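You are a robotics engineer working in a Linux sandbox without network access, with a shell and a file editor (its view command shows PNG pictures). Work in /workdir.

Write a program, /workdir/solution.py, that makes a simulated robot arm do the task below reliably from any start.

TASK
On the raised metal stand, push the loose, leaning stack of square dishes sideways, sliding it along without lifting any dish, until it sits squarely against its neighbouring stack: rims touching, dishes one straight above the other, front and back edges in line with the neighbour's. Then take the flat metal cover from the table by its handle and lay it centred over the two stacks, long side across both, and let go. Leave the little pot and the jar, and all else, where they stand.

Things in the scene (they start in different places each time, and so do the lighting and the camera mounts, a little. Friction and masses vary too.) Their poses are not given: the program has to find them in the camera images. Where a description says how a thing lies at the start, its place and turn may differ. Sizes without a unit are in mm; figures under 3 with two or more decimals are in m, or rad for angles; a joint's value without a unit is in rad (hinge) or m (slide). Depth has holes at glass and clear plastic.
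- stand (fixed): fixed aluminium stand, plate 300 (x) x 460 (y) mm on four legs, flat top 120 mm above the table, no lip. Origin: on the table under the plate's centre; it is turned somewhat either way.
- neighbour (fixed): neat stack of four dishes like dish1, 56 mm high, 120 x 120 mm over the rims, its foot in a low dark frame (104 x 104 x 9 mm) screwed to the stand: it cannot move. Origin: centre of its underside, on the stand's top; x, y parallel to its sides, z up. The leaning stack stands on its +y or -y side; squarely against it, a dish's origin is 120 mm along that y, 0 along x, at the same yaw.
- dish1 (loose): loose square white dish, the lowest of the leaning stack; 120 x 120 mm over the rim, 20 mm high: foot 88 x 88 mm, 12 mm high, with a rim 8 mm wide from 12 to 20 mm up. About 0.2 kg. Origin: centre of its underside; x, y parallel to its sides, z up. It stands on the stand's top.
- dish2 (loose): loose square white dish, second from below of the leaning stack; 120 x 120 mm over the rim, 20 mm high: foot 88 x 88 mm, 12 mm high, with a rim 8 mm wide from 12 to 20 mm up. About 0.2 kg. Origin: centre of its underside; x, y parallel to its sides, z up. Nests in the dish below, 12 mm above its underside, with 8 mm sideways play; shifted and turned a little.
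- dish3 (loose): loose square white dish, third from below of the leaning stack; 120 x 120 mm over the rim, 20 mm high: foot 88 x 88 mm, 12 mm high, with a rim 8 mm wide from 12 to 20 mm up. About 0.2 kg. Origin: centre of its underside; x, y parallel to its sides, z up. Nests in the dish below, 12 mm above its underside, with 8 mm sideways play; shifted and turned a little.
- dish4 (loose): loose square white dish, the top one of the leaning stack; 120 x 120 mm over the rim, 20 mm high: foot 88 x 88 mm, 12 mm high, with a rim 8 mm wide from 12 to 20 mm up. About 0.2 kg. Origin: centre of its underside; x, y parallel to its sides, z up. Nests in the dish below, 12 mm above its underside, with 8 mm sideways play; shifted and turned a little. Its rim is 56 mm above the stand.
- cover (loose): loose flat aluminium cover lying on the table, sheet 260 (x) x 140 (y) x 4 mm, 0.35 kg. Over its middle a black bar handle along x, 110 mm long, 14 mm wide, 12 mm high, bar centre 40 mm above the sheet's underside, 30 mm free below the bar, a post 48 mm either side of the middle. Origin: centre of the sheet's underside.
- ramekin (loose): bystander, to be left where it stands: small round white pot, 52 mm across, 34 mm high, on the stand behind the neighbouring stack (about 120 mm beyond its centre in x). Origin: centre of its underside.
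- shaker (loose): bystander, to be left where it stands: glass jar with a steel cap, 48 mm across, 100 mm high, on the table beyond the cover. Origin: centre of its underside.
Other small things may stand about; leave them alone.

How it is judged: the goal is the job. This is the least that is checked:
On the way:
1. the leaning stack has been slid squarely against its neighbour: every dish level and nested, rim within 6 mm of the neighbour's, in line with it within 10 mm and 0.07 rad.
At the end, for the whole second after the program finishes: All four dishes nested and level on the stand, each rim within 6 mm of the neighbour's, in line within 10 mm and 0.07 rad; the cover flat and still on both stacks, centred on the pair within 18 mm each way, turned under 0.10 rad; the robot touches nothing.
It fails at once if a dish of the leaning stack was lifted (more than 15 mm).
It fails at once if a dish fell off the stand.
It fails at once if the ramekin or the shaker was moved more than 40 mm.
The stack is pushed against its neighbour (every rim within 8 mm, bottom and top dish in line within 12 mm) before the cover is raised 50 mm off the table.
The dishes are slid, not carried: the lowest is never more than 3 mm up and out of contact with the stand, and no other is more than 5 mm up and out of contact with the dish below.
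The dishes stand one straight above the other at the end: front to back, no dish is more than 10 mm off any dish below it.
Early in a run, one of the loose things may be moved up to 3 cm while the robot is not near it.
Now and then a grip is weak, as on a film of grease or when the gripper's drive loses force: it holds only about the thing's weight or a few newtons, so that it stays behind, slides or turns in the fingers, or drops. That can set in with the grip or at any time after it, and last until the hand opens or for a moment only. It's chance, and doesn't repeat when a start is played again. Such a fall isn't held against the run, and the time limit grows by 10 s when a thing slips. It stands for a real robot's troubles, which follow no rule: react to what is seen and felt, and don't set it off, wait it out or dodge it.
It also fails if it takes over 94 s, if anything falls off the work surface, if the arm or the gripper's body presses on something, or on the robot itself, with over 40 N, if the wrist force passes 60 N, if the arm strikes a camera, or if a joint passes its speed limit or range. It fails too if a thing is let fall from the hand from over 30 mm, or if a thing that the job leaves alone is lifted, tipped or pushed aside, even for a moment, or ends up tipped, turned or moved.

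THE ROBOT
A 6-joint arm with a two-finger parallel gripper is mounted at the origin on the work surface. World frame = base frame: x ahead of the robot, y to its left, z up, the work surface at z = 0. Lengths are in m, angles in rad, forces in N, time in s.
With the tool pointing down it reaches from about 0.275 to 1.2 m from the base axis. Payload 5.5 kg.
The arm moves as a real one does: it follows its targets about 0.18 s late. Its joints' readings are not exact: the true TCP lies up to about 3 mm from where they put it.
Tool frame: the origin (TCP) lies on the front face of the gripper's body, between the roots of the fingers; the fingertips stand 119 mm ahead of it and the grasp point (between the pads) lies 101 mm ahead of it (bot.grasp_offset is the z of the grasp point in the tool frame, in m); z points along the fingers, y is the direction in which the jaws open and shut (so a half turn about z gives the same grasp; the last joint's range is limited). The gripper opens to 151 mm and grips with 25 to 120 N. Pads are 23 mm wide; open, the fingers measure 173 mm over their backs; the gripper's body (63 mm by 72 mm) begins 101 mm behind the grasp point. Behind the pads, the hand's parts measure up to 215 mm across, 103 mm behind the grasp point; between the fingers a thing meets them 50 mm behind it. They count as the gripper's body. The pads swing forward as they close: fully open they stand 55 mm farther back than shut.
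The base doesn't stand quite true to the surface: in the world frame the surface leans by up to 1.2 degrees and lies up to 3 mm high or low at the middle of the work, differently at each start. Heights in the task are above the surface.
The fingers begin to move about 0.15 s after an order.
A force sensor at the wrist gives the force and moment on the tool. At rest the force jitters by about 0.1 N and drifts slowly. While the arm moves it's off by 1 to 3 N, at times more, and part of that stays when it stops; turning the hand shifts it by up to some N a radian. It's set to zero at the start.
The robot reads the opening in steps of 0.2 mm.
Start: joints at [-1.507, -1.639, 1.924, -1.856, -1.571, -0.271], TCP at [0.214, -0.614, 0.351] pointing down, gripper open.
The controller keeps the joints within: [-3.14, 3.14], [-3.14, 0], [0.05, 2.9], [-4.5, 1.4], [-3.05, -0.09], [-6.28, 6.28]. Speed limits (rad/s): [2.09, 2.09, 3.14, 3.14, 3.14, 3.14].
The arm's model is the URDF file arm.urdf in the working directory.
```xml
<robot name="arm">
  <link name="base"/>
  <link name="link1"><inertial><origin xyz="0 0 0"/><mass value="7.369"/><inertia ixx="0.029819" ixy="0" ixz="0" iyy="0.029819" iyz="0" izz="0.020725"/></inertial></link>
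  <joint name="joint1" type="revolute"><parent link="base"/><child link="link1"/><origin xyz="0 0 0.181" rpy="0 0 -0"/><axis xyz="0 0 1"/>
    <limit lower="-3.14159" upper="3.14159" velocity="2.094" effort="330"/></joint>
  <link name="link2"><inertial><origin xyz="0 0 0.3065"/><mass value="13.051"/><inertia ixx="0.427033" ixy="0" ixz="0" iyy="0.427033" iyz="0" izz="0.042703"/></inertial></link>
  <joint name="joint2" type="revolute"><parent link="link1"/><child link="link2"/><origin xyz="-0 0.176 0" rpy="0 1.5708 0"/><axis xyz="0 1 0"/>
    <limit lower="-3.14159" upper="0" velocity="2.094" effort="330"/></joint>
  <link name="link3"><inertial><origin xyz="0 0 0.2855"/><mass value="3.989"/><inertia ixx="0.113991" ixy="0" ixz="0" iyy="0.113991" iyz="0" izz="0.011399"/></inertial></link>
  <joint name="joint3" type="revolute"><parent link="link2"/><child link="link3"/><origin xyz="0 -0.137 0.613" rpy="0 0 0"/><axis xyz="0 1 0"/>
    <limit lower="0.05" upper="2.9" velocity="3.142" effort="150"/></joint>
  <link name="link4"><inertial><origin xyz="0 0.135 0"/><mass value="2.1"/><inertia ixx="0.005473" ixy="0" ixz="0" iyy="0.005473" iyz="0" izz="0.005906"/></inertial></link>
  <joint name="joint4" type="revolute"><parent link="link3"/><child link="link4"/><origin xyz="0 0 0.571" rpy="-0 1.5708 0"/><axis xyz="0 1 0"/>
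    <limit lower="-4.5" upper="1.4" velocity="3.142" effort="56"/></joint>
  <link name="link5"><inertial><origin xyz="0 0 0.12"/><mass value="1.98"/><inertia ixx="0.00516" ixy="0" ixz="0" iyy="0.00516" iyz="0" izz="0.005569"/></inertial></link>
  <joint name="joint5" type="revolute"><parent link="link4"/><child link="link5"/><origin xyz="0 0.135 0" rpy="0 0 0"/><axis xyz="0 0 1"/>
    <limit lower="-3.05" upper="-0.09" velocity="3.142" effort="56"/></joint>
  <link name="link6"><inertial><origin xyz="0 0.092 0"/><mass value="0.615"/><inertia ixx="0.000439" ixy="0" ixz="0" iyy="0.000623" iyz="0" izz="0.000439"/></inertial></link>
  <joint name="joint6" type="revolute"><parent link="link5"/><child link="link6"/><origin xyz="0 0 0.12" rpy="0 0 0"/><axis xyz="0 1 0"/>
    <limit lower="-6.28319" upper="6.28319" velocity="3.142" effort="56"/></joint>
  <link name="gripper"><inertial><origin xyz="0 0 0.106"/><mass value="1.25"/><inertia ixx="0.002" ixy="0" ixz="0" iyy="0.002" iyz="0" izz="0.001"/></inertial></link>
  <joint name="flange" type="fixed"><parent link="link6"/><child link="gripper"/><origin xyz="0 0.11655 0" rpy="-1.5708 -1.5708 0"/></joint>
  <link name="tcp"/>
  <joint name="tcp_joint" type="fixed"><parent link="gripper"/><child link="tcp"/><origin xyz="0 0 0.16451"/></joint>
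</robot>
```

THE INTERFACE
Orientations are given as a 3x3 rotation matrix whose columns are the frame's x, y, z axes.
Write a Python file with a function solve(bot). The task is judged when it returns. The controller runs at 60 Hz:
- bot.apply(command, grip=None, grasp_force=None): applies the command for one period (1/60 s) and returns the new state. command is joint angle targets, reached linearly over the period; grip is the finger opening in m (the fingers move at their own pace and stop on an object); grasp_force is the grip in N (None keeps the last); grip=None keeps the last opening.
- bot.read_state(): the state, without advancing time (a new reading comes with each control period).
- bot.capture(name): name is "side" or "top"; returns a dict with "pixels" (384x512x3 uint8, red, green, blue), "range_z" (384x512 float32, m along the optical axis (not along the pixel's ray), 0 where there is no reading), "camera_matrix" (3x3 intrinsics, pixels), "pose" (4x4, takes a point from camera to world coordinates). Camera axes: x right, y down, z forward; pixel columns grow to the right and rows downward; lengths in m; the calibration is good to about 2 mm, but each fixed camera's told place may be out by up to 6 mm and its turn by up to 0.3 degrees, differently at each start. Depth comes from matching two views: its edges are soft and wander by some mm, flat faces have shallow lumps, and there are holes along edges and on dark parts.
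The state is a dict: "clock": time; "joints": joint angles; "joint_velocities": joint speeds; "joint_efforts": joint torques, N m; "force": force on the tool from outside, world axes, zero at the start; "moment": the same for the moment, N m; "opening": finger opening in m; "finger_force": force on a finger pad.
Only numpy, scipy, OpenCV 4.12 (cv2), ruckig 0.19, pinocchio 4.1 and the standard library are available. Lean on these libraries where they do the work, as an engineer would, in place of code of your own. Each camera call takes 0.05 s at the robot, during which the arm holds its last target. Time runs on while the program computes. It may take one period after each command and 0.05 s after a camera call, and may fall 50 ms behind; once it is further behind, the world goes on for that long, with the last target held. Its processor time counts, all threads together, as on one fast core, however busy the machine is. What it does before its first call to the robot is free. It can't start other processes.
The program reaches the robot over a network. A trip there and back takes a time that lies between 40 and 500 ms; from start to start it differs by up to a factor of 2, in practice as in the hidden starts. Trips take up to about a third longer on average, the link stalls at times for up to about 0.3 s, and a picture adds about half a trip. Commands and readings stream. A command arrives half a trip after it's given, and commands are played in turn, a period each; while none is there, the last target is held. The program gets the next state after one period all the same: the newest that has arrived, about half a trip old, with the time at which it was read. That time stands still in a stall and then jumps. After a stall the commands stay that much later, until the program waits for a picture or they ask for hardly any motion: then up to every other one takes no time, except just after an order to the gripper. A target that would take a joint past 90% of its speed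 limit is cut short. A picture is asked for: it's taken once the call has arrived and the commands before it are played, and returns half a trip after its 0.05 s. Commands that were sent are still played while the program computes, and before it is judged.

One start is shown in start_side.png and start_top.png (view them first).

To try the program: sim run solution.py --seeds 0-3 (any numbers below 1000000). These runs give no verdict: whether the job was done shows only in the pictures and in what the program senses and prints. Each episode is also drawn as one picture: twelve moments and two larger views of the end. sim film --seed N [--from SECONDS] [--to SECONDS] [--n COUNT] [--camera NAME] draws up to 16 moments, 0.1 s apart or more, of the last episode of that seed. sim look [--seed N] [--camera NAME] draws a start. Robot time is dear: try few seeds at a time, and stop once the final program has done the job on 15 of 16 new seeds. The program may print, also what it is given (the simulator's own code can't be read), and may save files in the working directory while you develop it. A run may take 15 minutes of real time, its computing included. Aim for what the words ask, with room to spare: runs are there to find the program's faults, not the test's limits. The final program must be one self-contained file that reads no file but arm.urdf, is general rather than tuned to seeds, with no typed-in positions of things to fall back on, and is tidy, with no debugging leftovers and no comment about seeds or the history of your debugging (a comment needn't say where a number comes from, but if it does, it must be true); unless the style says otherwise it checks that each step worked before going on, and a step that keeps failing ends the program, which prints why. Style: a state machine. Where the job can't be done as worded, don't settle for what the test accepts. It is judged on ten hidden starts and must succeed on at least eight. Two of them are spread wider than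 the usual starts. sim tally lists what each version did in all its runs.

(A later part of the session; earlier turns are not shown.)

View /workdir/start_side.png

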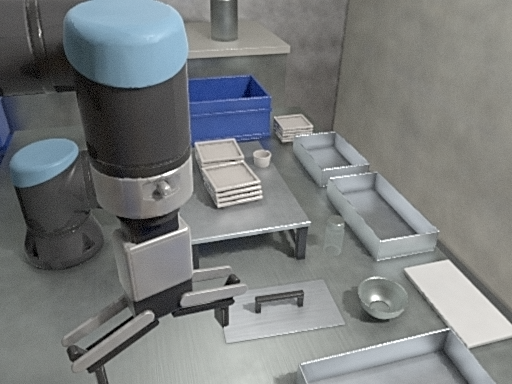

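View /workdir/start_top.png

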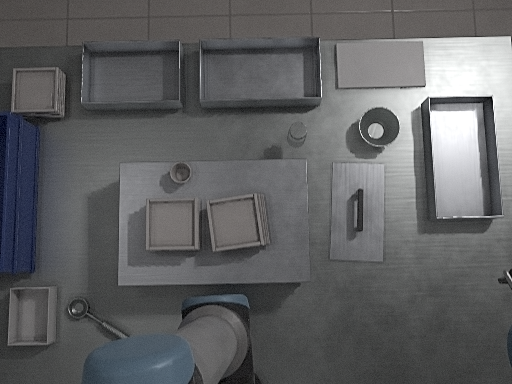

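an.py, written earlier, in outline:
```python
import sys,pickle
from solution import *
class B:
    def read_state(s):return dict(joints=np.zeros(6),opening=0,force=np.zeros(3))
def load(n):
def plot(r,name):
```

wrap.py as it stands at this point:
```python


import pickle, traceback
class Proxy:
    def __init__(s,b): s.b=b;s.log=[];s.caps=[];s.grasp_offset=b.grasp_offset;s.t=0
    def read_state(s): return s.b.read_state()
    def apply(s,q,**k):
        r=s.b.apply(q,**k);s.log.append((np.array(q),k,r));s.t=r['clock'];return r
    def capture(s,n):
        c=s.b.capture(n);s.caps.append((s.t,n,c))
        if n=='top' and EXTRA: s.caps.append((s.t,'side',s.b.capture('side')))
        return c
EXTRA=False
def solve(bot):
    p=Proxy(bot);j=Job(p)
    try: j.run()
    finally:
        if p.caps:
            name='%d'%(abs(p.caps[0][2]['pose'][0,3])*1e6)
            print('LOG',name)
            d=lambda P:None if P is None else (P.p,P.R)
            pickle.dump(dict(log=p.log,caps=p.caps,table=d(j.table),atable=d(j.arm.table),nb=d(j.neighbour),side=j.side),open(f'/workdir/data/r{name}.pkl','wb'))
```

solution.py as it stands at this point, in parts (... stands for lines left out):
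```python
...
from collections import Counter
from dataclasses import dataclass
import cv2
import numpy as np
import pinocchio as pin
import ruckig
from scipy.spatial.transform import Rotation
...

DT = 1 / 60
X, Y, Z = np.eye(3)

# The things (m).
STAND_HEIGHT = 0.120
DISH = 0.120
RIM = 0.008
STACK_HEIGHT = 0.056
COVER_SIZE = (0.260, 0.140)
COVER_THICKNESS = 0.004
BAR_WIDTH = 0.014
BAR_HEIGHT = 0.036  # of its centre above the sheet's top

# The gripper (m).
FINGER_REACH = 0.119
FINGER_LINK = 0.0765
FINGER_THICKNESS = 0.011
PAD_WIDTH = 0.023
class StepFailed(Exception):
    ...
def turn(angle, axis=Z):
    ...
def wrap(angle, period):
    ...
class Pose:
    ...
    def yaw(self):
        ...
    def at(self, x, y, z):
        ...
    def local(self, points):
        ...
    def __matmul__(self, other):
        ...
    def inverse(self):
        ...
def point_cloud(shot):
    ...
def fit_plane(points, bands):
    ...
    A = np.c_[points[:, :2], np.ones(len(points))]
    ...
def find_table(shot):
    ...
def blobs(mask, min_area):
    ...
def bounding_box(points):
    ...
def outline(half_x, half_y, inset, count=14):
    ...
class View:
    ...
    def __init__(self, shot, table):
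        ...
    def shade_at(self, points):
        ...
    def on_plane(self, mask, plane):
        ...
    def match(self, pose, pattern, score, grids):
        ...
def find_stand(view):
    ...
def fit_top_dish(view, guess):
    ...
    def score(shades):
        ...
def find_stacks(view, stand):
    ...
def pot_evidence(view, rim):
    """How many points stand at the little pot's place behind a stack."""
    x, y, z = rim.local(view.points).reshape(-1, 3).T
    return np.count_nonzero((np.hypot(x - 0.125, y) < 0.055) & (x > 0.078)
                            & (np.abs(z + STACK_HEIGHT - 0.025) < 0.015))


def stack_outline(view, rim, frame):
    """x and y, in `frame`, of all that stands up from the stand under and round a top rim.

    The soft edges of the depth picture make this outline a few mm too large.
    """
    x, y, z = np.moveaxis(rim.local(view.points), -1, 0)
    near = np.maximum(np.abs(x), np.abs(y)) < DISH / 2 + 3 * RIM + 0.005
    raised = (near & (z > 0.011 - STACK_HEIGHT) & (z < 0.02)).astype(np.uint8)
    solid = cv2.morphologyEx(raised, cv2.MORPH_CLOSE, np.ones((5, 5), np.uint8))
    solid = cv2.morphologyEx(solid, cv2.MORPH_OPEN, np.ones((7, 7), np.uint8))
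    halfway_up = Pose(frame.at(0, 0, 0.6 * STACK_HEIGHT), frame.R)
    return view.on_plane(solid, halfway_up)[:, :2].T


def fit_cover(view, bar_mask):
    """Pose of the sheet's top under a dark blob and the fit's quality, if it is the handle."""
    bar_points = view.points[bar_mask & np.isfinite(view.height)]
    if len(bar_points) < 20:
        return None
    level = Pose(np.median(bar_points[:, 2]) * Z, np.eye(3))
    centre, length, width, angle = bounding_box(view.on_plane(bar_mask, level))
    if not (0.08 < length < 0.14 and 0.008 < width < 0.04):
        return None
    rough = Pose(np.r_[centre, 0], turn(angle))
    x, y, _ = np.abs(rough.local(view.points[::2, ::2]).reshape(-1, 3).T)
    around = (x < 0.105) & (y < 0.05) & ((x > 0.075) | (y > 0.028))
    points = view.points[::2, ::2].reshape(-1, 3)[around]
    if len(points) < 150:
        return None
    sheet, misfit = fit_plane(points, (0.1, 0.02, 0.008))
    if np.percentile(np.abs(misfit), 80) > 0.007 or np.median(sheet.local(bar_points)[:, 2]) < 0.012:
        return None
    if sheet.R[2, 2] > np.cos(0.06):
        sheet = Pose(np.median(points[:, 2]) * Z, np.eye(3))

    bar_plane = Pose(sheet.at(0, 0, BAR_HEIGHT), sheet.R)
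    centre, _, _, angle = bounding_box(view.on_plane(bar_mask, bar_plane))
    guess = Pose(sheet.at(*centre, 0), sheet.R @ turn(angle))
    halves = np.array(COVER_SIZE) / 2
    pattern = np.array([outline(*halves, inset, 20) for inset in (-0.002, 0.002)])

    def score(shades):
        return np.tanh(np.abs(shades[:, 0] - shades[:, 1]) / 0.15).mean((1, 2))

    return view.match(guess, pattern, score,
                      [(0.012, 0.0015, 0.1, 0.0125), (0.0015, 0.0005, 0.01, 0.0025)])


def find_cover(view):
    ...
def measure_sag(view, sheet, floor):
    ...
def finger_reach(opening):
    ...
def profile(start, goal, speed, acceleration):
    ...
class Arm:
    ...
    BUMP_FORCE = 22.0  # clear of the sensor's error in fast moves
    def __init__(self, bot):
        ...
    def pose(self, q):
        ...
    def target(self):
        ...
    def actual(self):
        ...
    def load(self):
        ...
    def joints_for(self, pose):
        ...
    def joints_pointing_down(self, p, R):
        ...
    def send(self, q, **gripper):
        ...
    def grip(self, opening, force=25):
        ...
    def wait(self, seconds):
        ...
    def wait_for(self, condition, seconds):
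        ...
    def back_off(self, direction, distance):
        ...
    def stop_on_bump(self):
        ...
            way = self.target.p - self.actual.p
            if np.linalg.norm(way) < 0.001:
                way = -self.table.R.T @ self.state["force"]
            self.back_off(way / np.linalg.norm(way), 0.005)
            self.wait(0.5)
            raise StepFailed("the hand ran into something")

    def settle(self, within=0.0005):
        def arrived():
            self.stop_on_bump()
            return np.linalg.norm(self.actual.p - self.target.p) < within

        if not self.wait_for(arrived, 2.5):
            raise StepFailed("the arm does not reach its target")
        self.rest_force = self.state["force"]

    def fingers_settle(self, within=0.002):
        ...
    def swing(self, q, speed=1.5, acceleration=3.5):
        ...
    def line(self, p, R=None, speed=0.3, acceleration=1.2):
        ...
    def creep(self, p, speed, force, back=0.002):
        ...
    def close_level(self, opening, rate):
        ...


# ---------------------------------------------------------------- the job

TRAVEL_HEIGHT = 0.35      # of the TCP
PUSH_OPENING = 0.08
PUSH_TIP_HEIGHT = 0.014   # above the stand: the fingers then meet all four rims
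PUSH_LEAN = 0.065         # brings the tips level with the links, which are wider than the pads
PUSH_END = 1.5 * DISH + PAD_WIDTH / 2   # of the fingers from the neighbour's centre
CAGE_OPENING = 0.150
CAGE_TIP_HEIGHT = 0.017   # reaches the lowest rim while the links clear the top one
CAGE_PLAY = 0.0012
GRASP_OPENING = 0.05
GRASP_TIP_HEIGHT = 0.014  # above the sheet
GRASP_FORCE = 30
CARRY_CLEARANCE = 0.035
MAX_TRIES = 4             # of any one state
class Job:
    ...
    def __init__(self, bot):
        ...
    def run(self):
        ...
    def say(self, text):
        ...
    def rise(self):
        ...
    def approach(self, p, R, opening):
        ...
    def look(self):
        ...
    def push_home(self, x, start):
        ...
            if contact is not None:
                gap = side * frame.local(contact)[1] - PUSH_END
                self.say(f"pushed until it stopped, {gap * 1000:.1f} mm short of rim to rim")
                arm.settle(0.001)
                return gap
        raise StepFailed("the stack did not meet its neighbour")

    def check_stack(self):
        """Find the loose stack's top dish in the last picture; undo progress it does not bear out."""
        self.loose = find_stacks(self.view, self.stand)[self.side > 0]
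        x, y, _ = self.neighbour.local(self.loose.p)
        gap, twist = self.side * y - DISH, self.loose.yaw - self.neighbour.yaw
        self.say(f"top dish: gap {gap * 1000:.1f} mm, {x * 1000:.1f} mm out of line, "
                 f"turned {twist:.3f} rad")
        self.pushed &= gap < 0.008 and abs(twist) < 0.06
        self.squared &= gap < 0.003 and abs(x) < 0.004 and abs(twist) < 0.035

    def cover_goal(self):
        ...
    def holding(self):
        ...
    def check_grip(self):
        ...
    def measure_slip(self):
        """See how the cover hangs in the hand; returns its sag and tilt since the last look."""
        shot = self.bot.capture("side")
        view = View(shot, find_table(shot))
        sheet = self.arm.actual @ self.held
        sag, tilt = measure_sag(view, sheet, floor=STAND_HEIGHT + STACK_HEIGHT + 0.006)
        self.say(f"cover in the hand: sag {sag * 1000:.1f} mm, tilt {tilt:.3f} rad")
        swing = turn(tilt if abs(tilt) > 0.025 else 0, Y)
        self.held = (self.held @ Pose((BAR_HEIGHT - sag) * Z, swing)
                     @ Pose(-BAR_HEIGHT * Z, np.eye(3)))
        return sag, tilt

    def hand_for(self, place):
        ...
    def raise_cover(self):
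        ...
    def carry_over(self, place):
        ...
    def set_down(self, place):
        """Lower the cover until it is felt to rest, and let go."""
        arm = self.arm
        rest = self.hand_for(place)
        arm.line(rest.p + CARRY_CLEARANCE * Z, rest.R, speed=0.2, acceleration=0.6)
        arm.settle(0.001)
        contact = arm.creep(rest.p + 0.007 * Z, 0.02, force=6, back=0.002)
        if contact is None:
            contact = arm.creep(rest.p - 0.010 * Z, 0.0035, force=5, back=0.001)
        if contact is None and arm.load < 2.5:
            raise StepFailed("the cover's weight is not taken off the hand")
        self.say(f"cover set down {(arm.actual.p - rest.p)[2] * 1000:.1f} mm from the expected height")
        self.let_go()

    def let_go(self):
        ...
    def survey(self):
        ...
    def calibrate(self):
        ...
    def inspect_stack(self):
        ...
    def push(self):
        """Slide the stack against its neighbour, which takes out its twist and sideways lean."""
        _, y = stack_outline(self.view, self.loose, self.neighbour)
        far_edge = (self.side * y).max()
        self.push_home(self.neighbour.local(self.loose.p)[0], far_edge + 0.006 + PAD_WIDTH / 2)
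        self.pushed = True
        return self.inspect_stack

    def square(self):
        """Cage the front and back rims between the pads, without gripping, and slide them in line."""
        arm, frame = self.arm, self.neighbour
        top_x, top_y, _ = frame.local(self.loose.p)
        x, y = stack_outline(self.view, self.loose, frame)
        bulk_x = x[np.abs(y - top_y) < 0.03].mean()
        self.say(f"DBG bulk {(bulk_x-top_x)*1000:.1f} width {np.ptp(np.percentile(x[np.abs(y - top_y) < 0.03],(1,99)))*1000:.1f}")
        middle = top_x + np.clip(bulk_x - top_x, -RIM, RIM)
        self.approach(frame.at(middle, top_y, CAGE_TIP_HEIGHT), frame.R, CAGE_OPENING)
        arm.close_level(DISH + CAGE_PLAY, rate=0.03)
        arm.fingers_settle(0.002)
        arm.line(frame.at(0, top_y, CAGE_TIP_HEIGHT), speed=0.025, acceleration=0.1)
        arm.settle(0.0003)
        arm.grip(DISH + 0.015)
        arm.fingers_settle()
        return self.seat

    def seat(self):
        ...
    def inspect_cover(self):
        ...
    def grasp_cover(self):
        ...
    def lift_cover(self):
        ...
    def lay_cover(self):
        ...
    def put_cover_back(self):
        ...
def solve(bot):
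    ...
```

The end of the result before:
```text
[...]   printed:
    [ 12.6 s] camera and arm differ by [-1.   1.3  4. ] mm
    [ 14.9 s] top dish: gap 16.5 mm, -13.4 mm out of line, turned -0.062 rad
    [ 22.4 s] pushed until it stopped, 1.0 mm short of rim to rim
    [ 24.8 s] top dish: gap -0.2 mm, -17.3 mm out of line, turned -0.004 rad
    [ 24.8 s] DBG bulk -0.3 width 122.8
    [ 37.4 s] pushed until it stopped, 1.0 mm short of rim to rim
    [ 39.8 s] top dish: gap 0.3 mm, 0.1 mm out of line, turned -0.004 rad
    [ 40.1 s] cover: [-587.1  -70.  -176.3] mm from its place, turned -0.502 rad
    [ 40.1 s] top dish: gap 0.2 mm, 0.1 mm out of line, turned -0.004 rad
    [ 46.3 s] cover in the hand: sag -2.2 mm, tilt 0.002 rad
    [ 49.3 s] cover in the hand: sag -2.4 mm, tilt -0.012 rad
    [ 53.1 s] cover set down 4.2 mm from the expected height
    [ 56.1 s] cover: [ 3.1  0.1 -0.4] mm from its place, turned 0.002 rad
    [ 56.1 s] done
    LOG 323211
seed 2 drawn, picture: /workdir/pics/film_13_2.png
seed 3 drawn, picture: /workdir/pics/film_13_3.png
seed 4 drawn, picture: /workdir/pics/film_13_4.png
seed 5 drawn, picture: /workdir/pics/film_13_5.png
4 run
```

```bash
cd /workdir; python3 an.py 311828 47 48.6 5; python3 an.py 317740 33.5 38 10
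cat > t3.py <<'E'
from an import *
ims=[]
for n in sys.argv[1:]:
    o=pickle.load(open(f'data/r{n}.pkl','rb'));tb=Pose(*o['table']);nb=Pose(*o['nb']);row=[]
    tops=[(t,c) for t,k,c in o['caps'] if k=='top']
    for t,c in [tops[1],tops[2],tops[-2]]:
        v=View(c,tb);yy,xx=np.meshgrid(o['side']*.07-np.arange(-160,160,.5)/1e3,-np.arange(-90,90,.5)/1e3)
        P=np.stack([xx,yy,xx*0+.056],-1)@nb.R.T+nb.p
        im=np.clip(np.exp(v.shade_at(P))-10,0,255).astype('u1');row.append(im)
    ims.append(np.hstack(row))
cv2.imwrite('pics/z.png',np.vstack(ims))
E
python3 t3.py 311828 317740 351956 323211
```

View /workdir/pics/z.png

View /workdir/pics/plot.png

```text
[[  47.01  -15.91 -356.9  -101.8    -0.71    1.      0.02   49.73    0.     -0.06   -0.01    0.    -15.89 -356.92 -100.62]
 [  47.09  -15.92 -356.91 -102.02   -0.98    0.84   -0.07   45.88    0.     -0.05    0.      0.    -15.89 -356.92 -100.74]
 [  47.17  -15.92 -356.93 -102.11   -1.46    0.87   -0.38   42.22    0.     -0.06    0.      0.    -15.89 -356.92 -100.83]
 [  47.26  -15.89 -356.91 -102.15   -1.22    0.8    -0.14   37.55    0.     -0.05    0.      0.01  -15.89 -356.92 -101.05]
 [  47.34  -15.9  -356.92 -102.16   -1.03    0.47   -0.08   33.49    0.     -0.06   -0.      0.    -15.89 -356.92 -101.19]
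 [  47.42  -15.88 -356.96 -102.14   -0.87    0.58    0.21   29.43    0.     -0.06    0.     -0.01  -15.89 -356.92 -101.34]
 [  47.51  -15.86 -356.95 -102.12   -1.23    0.72   -0.02   25.17    0.     -0.06    0.      0.    -15.89 -356.92 -101.49]
 [  47.59  -15.91 -356.92 -102.15   -1.15    0.47    0.01   21.11    0.     -0.06   -0.     -0.    -15.89 -356.92 -101.63]
 [  47.67  -15.88 -356.92 -102.12   -1.13    0.78   -0.05   16.85    0.     -0.07    0.     -0.    -15.89 -356.92 -101.8 ]
 [  47.76  -15.91 -356.93 -102.1    -1.49    0.72    3.02   13.4    12.41   -0.02    0.04    0.12  -15.89 -356.92 -101.93]
 [  47.83  -15.77 -357.06 -101.9    -0.64    0.45    0.37   12.79   29.68   -0.2    -0.16    0.01  -15.89 -356.92 -101.94]
 [  47.92  -15.81 -357.   -101.91   -1.15    1.07    0.71   12.79   29.76   -0.1    -0.04    0.02  -15.89 -356.92 -101.94]
 [  48.01  -15.8  -357.   -101.88   -0.54    0.6    -0.19   12.79   29.64   -0.19   -0.15    0.01  -15.89 -356.92 -101.4 ]
 [  48.09  -15.83 -357.   -101.88   -0.63    0.68   -0.59   12.79   29.57   -0.19   -0.13    0.01  -15.89 -356.92  -97.69]
 [  48.17  -16.03 -356.79 -101.57   -0.8     0.6    -2.36   12.79   29.63   -0.12   -0.09    0.    -15.89 -356.92  -89.18]
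 [  48.25  -16.12 -356.71  -99.73   -0.99    0.45   -3.23   12.59   29.65   -0.11   -0.07    0.01  -15.89 -356.92  -75.82]
 [  48.34  -16.16 -356.68  -93.86   -0.52    1.05   -2.85   12.18   29.74   -0.1    -0.1     0.01  -15.89 -356.92  -57.8 ]
 [  48.42  -16.15 -356.72  -84.25   -1.45    1.33   -2.36   11.57   29.93   -0.01    0.11    0.    -15.89 -356.92  -37.24]
 [  48.51  -16.01 -356.82  -70.38   -1.18    1.22   -1.06    6.5     0.     -0.03    0.02   -0.    -15.89 -356.92  -16.5 ]
 [  48.59  -15.67 -357.17  -52.88   -0.06    0.91   -1.61    0.      0.     -0.07    0.      0.01  -15.89 -356.92  -16.48]]
[[ 33.51  -6.81 121.77  16.75  -1.58  -0.85  -0.36 143.72   0.    -0.02   0.06   0.    -6.82 121.76  20.65]
 [ 33.67  -6.8  121.76  16.78  -0.9   -0.52  -0.97 141.08   0.    -0.02   0.06   0.01  -6.82 121.76  20.55]
 [ 33.84  -6.81 121.74  16.79  -0.64  -0.23  -0.5  138.24   0.    -0.02   0.05   0.    -6.82 121.76  20.43]
 [ 34.01  -6.81 121.75  16.78  -0.99  -0.83  -0.69 135.2    0.    -0.02   0.05   0.01  -6.82 121.76  20.3 ]
 [ 34.17  -6.8  121.75  16.74  -0.91  -0.83  -0.41 131.95   0.    -0.02   0.06   0.    -6.82 121.76  20.14]
 [ 34.34  -6.79 121.76  16.7   -0.66  -0.63  -0.67 128.5    0.    -0.01   0.06   0.01  -6.82 121.76  19.96]
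 [ 34.5   -6.99 121.79  16.69  -2.65  -0.63   0.51 125.25   1.17   0.05   0.83   0.02  -6.82 121.76  19.52]
 [ 34.67  -6.88 121.78  16.56  -3.38  -0.67   5.24 121.6    3.64   0.11   1.1    0.02  -6.78 121.76  17.24]
 [ 34.84  -6.89 121.77  16.74  -1.35  -0.85  -1.4  121.19   0.61  -0.     0.3    0.01  -5.3  121.76  16.99]
 [ 35.01  -6.08 121.82  16.73  -2.96  -0.58  -1.8  121.19   0.91   0.04   0.69   0.02  -2.03 121.76  16.99]
 [ 35.17  -3.43 121.78  16.78  -2.79  -0.52  -1.55 121.19   0.86   0.05   0.62   0.01  -0.12 121.76  16.99]
 [ 35.34  -1.22 121.81  16.77  -2.64  -0.4   -1.26 121.19   0.86   0.07   0.6    0.01  -0.   121.76  16.99]
 [ 35.51  -0.5  121.8   16.73  -2.98  -0.69  -1.11 121.19   0.89   0.05   0.65   0.02  -0.   121.76  16.99]
 [ 35.67  -0.32 121.8   16.78  -2.96  -0.43  -1.08 121.19   0.89   0.05   0.65   0.01  -0.   121.76  16.99]
 [ 35.84  -0.27 121.8   16.78  -3.01  -0.75  -1.   121.19   0.9    0.05   0.67   0.02  -0.   121.76  16.99]
 [ 36.    -0.3  121.8   16.79  -2.8   -0.5   -0.91 121.19   0.92   0.05   0.68   0.01  -0.   121.76  16.99]
 [ 36.17  -0.29 121.78  16.78  -2.79  -0.71  -0.96 121.19   0.92   0.05   0.68   0.01  -0.   121.76  16.99]
 [ 36.34  -0.31 121.79  16.74  -3.04  -0.64  -1.03 121.19   0.92   0.05   0.68   0.01  -0.   121.76  16.99]
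 [ 36.51  -0.31 121.79  16.74  -3.03  -0.63  -1.11 121.19   0.92   0.05   0.69   0.01  -0.   121.76  16.99]
 [ 36.67  -0.27 121.78  16.77  -2.92  -0.82  -0.92 121.19   0.92   0.04   0.68   0.01  -0.   121.76  16.99]
 [ 36.84  -0.29 121.77  16.77  -3.04  -0.55  -1.06 121.19   0.92   0.05   0.68   0.01  -0.   121.76  16.99]
 [ 37.    -0.3  121.78  16.76  -3.16  -0.82  -1.14 121.19   0.92   0.04   0.67   0.01  -0.   121.76  16.99]
 [ 37.17  -0.28 121.79  16.8   -2.94  -0.53  -0.94 121.19   0.92   0.04   0.68   0.02  -0.   121.76  16.99]
 [ 37.34  -0.3  121.79  16.76  -3.06  -0.85  -0.92 121.19   0.92   0.05   0.68   0.01  -0.   121.76  16.99]
 [ 37.51  -0.3  121.8   16.77  -2.9   -0.68  -1.   121.19   0.92   0.05   0.68   0.01  -0.   121.76  16.99]
 [ 37.67  -0.31 121.81  16.77  -2.86  -0.68  -1.16 121.19   0.92   0.04   0.69   0.01  -0.   121.76  16.99]
 [ 37.84  -0.28 121.8   16.79  -2.96  -0.69  -1.03 121.19   0.92   0.04   0.68   0.01  -0.   121.76  17.05]]
```

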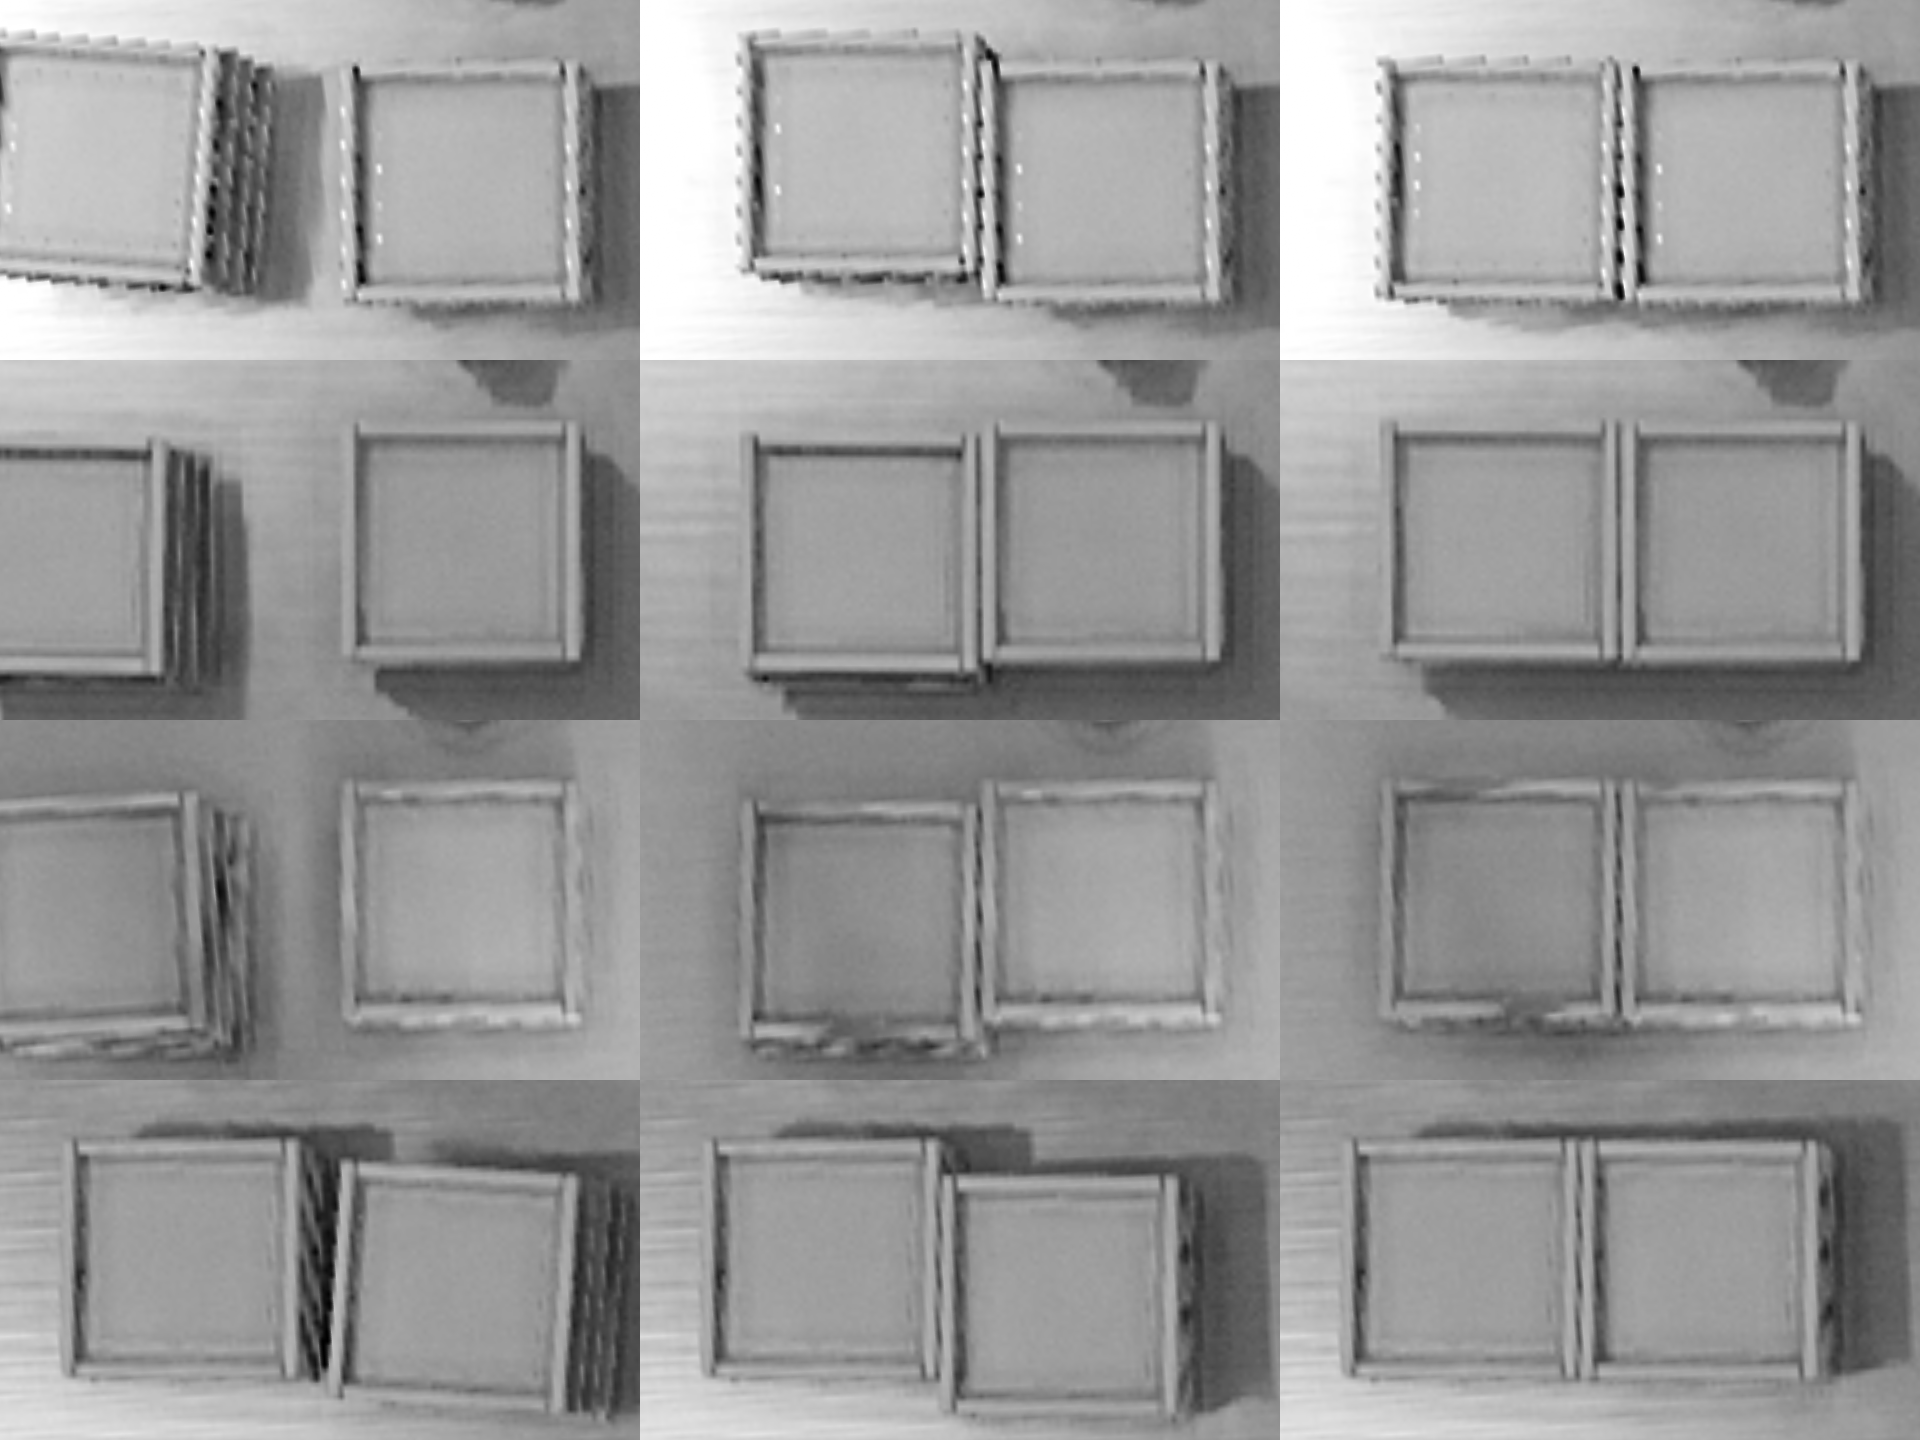

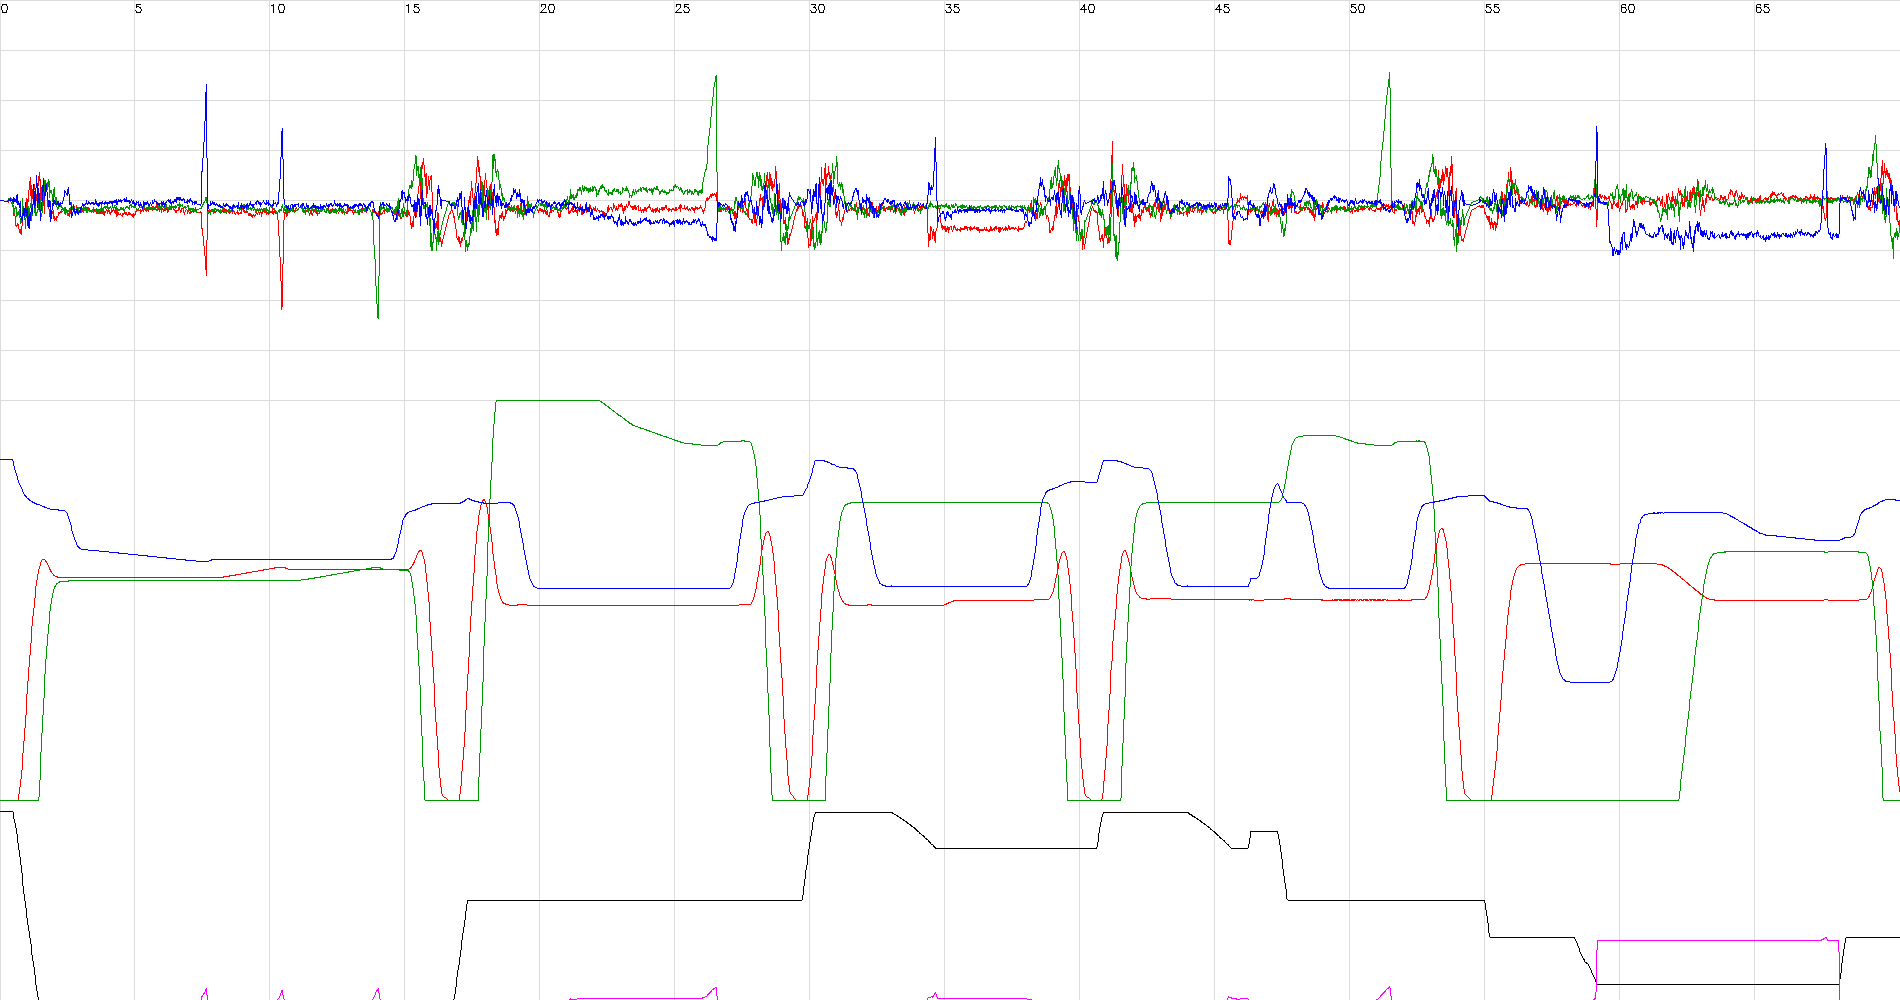

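```bash
cd /workdir; python3 - <<'E'
s=open('part1.py').read()
a=s.index("def stack_outline");b=s.index("def fit_cover")
s=s[:a]+s[b:]
s=s.replace("RIM = 0.008\n","RIM = 0.008         # a rim's width and height\nPLAY = 0.008        # of a dish in the one below\n")
s=s.replace("BAR_HEIGHT = 0.036  # of","BAR_HEIGHT = 0.036  # of")
open('part1.py','w').write(s)
s=open('part2.py').read()
def rep(a,b):
    global s
    assert a in s,a
    s=s.replace(a,b)
rep("def settle(self, within=0.0005)","def settle(self, within=0.0008)")
rep("PUSH_LEAN = 0.065","PUSH_LEAN = 0.045")
rep("gap < 0.003 and abs(x) < 0.004","gap < 0.004 and abs(x) < 0.004")
rep('''        _, y = stack_outline(self.view, self.loose, self.neighbour)
        far_edge = (self.side * y).max()
        self.push_home(self.neighbour.local(self.loose.p)[0], far_edge + 0.006 + PAD_WIDTH / 2)
''','''        top = self.neighbour.inverse() @ self.loose
        far_corner = self.side * top.p[1] + np.abs(top.R[1, :2]).sum() * DISH / 2
        self.push_home(top.p[0], far_corner + 3 * PLAY + 0.005 + PAD_WIDTH / 2)
''')
a=s.index("        top_x, top_y, _");b=s.index("        return self.seat")
s=s[:a]+'''        x, y, _ = frame.local(self.loose.p)
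        self.straddle(x, y)
        try:
            arm.close_level(DISH + CAGE_PLAY, rate=0.03)
            arm.fingers_settle()
            arm.line(frame.at(0, y, CAGE_TIP_HEIGHT), speed=0.025, acceleration=0.1)
            arm.settle(0.001)
        finally:
            arm.grip(DISH + 0.018)
            arm.fingers_settle(0.005)
'''+s[b:]
rep('''    def check_stack(self)''','''    def straddle(self, x, y):
        """Lower the open jaws round the stack, moving over if a lower rim is in the way."""
        arm, frame = self.arm, self.neighbour
        beside_top_rim = STACK_HEIGHT - RIM
        self.approach(frame.at(x, y, beside_top_rim), frame.R, CAGE_OPENING)
        for shift in (0, -PLAY, PLAY):
            arm.line(frame.at(x + shift, y, beside_top_rim))
            arm.settle()
            if arm.creep(frame.at(x + shift, y, CAGE_TIP_HEIGHT), 0.015, force=4) is None:
                arm.settle()
                return
            arm.line(frame.at(x + shift, y, beside_top_rim))
        raise StepFailed("the jaws do not fit round the stack")

    def check_stack(self)''')
rep('''        swing = turn(tilt if abs(tilt) > 0.025 else 0, Y)
        self.held = (self.held @ Pose((BAR_HEIGHT - sag) * Z, swing)
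                     @ Pose(-BAR_HEIGHT * Z, np.eye(3)))
''','''        sag = sag if sag > 0.003 else 0           # less is within the camera's error
        tilt = tilt if abs(tilt) > 0.025 else 0
        bar = Pose((BAR_HEIGHT - sag) * Z, turn(tilt, Y))
        self.held = self.held @ bar @ Pose(-BAR_HEIGHT * Z, np.eye(3))
''')
rep("rest.p + 0.007 * Z, 0.02, force=6","rest.p + 0.008 * Z, 0.015, force=6")
rep("rest.p - 0.010 * Z","rest.p - 0.011 * Z")
open('part2.py','w').write(s)

s=open('wrap.py').read()
s=s.replace('''    def apply(s,q,**k):
''','''    def apply(s,q,**k):
        j=s.job
        if DROP and j.held is not None and s.n==0:
            d=DROP[int(abs(s.caps[0][2]['pose'][0,3])*1e6)%len(DROP)]
            if np.linalg.norm((j.arm.target.p-j.cover_goal().p)[:2])<d: s.n=1;print('INJECT',d);k=dict(grip=.03)
        elif 0<s.n<25:
            s.n+=1
            if s.n==25 and j.held is not None:k=dict(grip=0.)
''').replace("j=Job(p)","j=p.job=Job(p);p.n=0").replace("EXTRA=False","EXTRA=False\nDROP=[]")
open('wrap.py','w').write(s)
E
cat part1.py part2.py > solution.py; cat solution.py wrap.py > dev.py
for p in "6 0.30" "7 0.23" "8 0.15"; do set -- $p; sed "s/^DROP=\[\]/DROP=[$2]/" dev.py > dev$1.py; sim run dev$1.py --seeds $1; done
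```

```text
seed 6: ran (67.93 s, 0.72 s of it while the program computed)
  peaks (forces smoothed over 0.04 s; joint_speed as a share of its limit): {'wrist_N': 12.91, 'joint_speed': 0.72}
  printed:
    [ 12.4 s] camera and arm differ by [1.  1.  5.3] mm
    [ 14.8 s] top dish: gap 55.9 mm, 3.3 mm out of line, turned 0.088 rad
    [ 24.4 s] pushed until it stopped, 0.9 mm short of rim to rim
    [ 26.7 s] top dish: gap 0.5 mm, 10.3 mm out of line, turned 0.005 rad
    [ 40.5 s] pushed until it stopped, 0.8 mm short of rim to rim
    [ 42.9 s] top dish: gap 0.5 mm, 0.5 mm out of line, turned -0.008 rad
    [ 43.1 s] cover: [-441.4   -4.1 -175.7] mm from its place, turned -1.018 rad
    [ 43.1 s] top dish: gap 0.6 mm, 0.6 mm out of line, turned -0.008 rad
    [ 49.5 s] cover in the hand: sag -0.4 mm, tilt 0.010 rad
    INJECT 0.3
    [ 50.7 s] lay_cover failed: the handle is not between the fingers
    [ 52.3 s] cover: [-264.5   -3.9  -56.4] mm from its place, turned -0.614 rad
    [ 57.4 s] cover in the hand: sag -1.0 mm, tilt -0.042 rad
    [ 59.2 s] cover in the hand: sag 0.8 mm, tilt -0.012 rad
    [ 63.8 s] cover set down 1.6 mm from the expected height
    [ 66.3 s] cover: [-3.5  0.6  0.4] mm from its place, turned -0.005 rad
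    [ 66.3 s] done
    LOG 334039
seed 6 drawn, picture: /workdir/pics/film_14_6.png
1 run
seed 7: ran (71.75 s, 0.79 s of it while the program computed)
  peaks (forces smoothed over 0.04 s; joint_speed as a share of its limit): {'wrist_N': 12.8, 'joint_speed': 0.72}
  printed:
    [ 14.8 s] camera and arm differ by [ 1.2  0.3 -2.5] mm
    [ 16.8 s] top dish: gap 71.1 mm, -12.4 mm out of line, turned -0.055 rad
    [ 26.7 s] pushed until it stopped, 1.1 mm short of rim to rim
    [ 29.3 s] top dish: gap -1.4 mm, -10.0 mm out of line, turned 0.004 rad
    [ 42.7 s] pushed until it stopped, 1.0 mm short of rim to rim
    [ 45.4 s] top dish: gap 0.2 mm, -0.5 mm out of line, turned -0.004 rad
    [ 45.6 s] cover: [-393.9   57.8 -175.1] mm from its place, turned -0.179 rad
    [ 45.6 s] top dish: gap -1.4 mm, -0.6 mm out of line, turned -0.004 rad
    [ 51.7 s] cover in the hand: sag -0.5 mm, tilt 0.006 rad
    INJECT 0.23
    [ 52.9 s] lay_cover failed: the handle is not between the fingers
    [ 54.5 s] cover: [-435.1   31.3 -175.2] mm from its place, turned 0.029 rad
    [ 54.5 s] top dish: gap -1.3 mm, -0.5 mm out of line, turned -0.004 rad
    [ 60.5 s] cover in the hand: sag 0.0 mm, tilt 0.002 rad
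    [ 63.0 s] cover in the hand: sag -2.5 mm, tilt -0.012 rad
    [ 67.8 s] cover set down 0.8 mm from the expected height
    [ 70.2 s] cover: [ 0.8 -0.8 -0.1] mm from its place, turned 0.001 rad
    [ 70.2 s] done
    LOG 290790
seed 7 drawn, picture: /workdir/pics/film_15_7.png
1 run
seed 8: ran (85.5 s, 1.18 s of it while the program computed)
  peaks (forces smoothed over 0.04 s; joint_speed as a share of its limit): {'wrist_N': 13.38, 'joint_speed': 0.72}
  printed:
    [ 13.2 s] camera and arm differ by [0.7 5.5 0.8] mm
    [ 15.6 s] top dish: gap 39.7 mm, -20.2 mm out of line, turned -0.079 rad
    [ 24.4 s] pushed until it stopped, 1.0 mm short of rim to rim
    [ 26.9 s] top dish: gap -0.5 mm, -24.3 mm out of line, turned -0.008 rad
    [ 41.5 s] pushed until it stopped, 1.1 mm short of rim to rim
    [ 43.9 s] top dish: gap -0.6 mm, -0.6 mm out of line, turned 0.004 rad
    [ 44.1 s] cover: [-578.8  177.  -175.1] mm from its place, turned 0.499 rad
    [ 44.1 s] top dish: gap -0.5 mm, -0.8 mm out of line, turned 0.000 rad
    [ 50.8 s] cover in the hand: sag -1.0 mm, tilt 0.005 rad
    INJECT 0.15
    [ 53.1 s] lay_cover failed: the handle is not between the fingers
    [ 55.1 s] cover: [-577.    66.9 -175.8] mm from its place, turned -0.053 rad
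    [ 55.1 s] top dish: gap -6.2 mm, -1.4 mm out of line, turned -0.146 rad
    [ 55.4 s] top dish: gap -6.3 mm, -1.5 mm out of line, turned -0.142 rad
    [ 62.6 s] pushed until it stopped, 1.0 mm short of rim to rim
    [ 65.1 s] top dish: gap -6.4 mm, -1.5 mm out of line, turned -0.142 rad
    [ 72.1 s] pushed until it stopped, 1.0 mm short of rim to rim
    [ 74.5 s] top dish: gap -6.4 mm, -1.6 mm out of line, turned -0.142 rad
    [ 81.4 s] pushed until it stopped, 1.0 mm short of rim to rim
    [ 83.8 s] top dish: gap -6.1 mm, -1.5 mm out of line, turned -0.138 rad
    [ 83.8 s] giving up at push: the handle is not between the fingers
    LOG 328608
seed 8 drawn, picture: /workdir/pics/film_16_8.png
1 run
```

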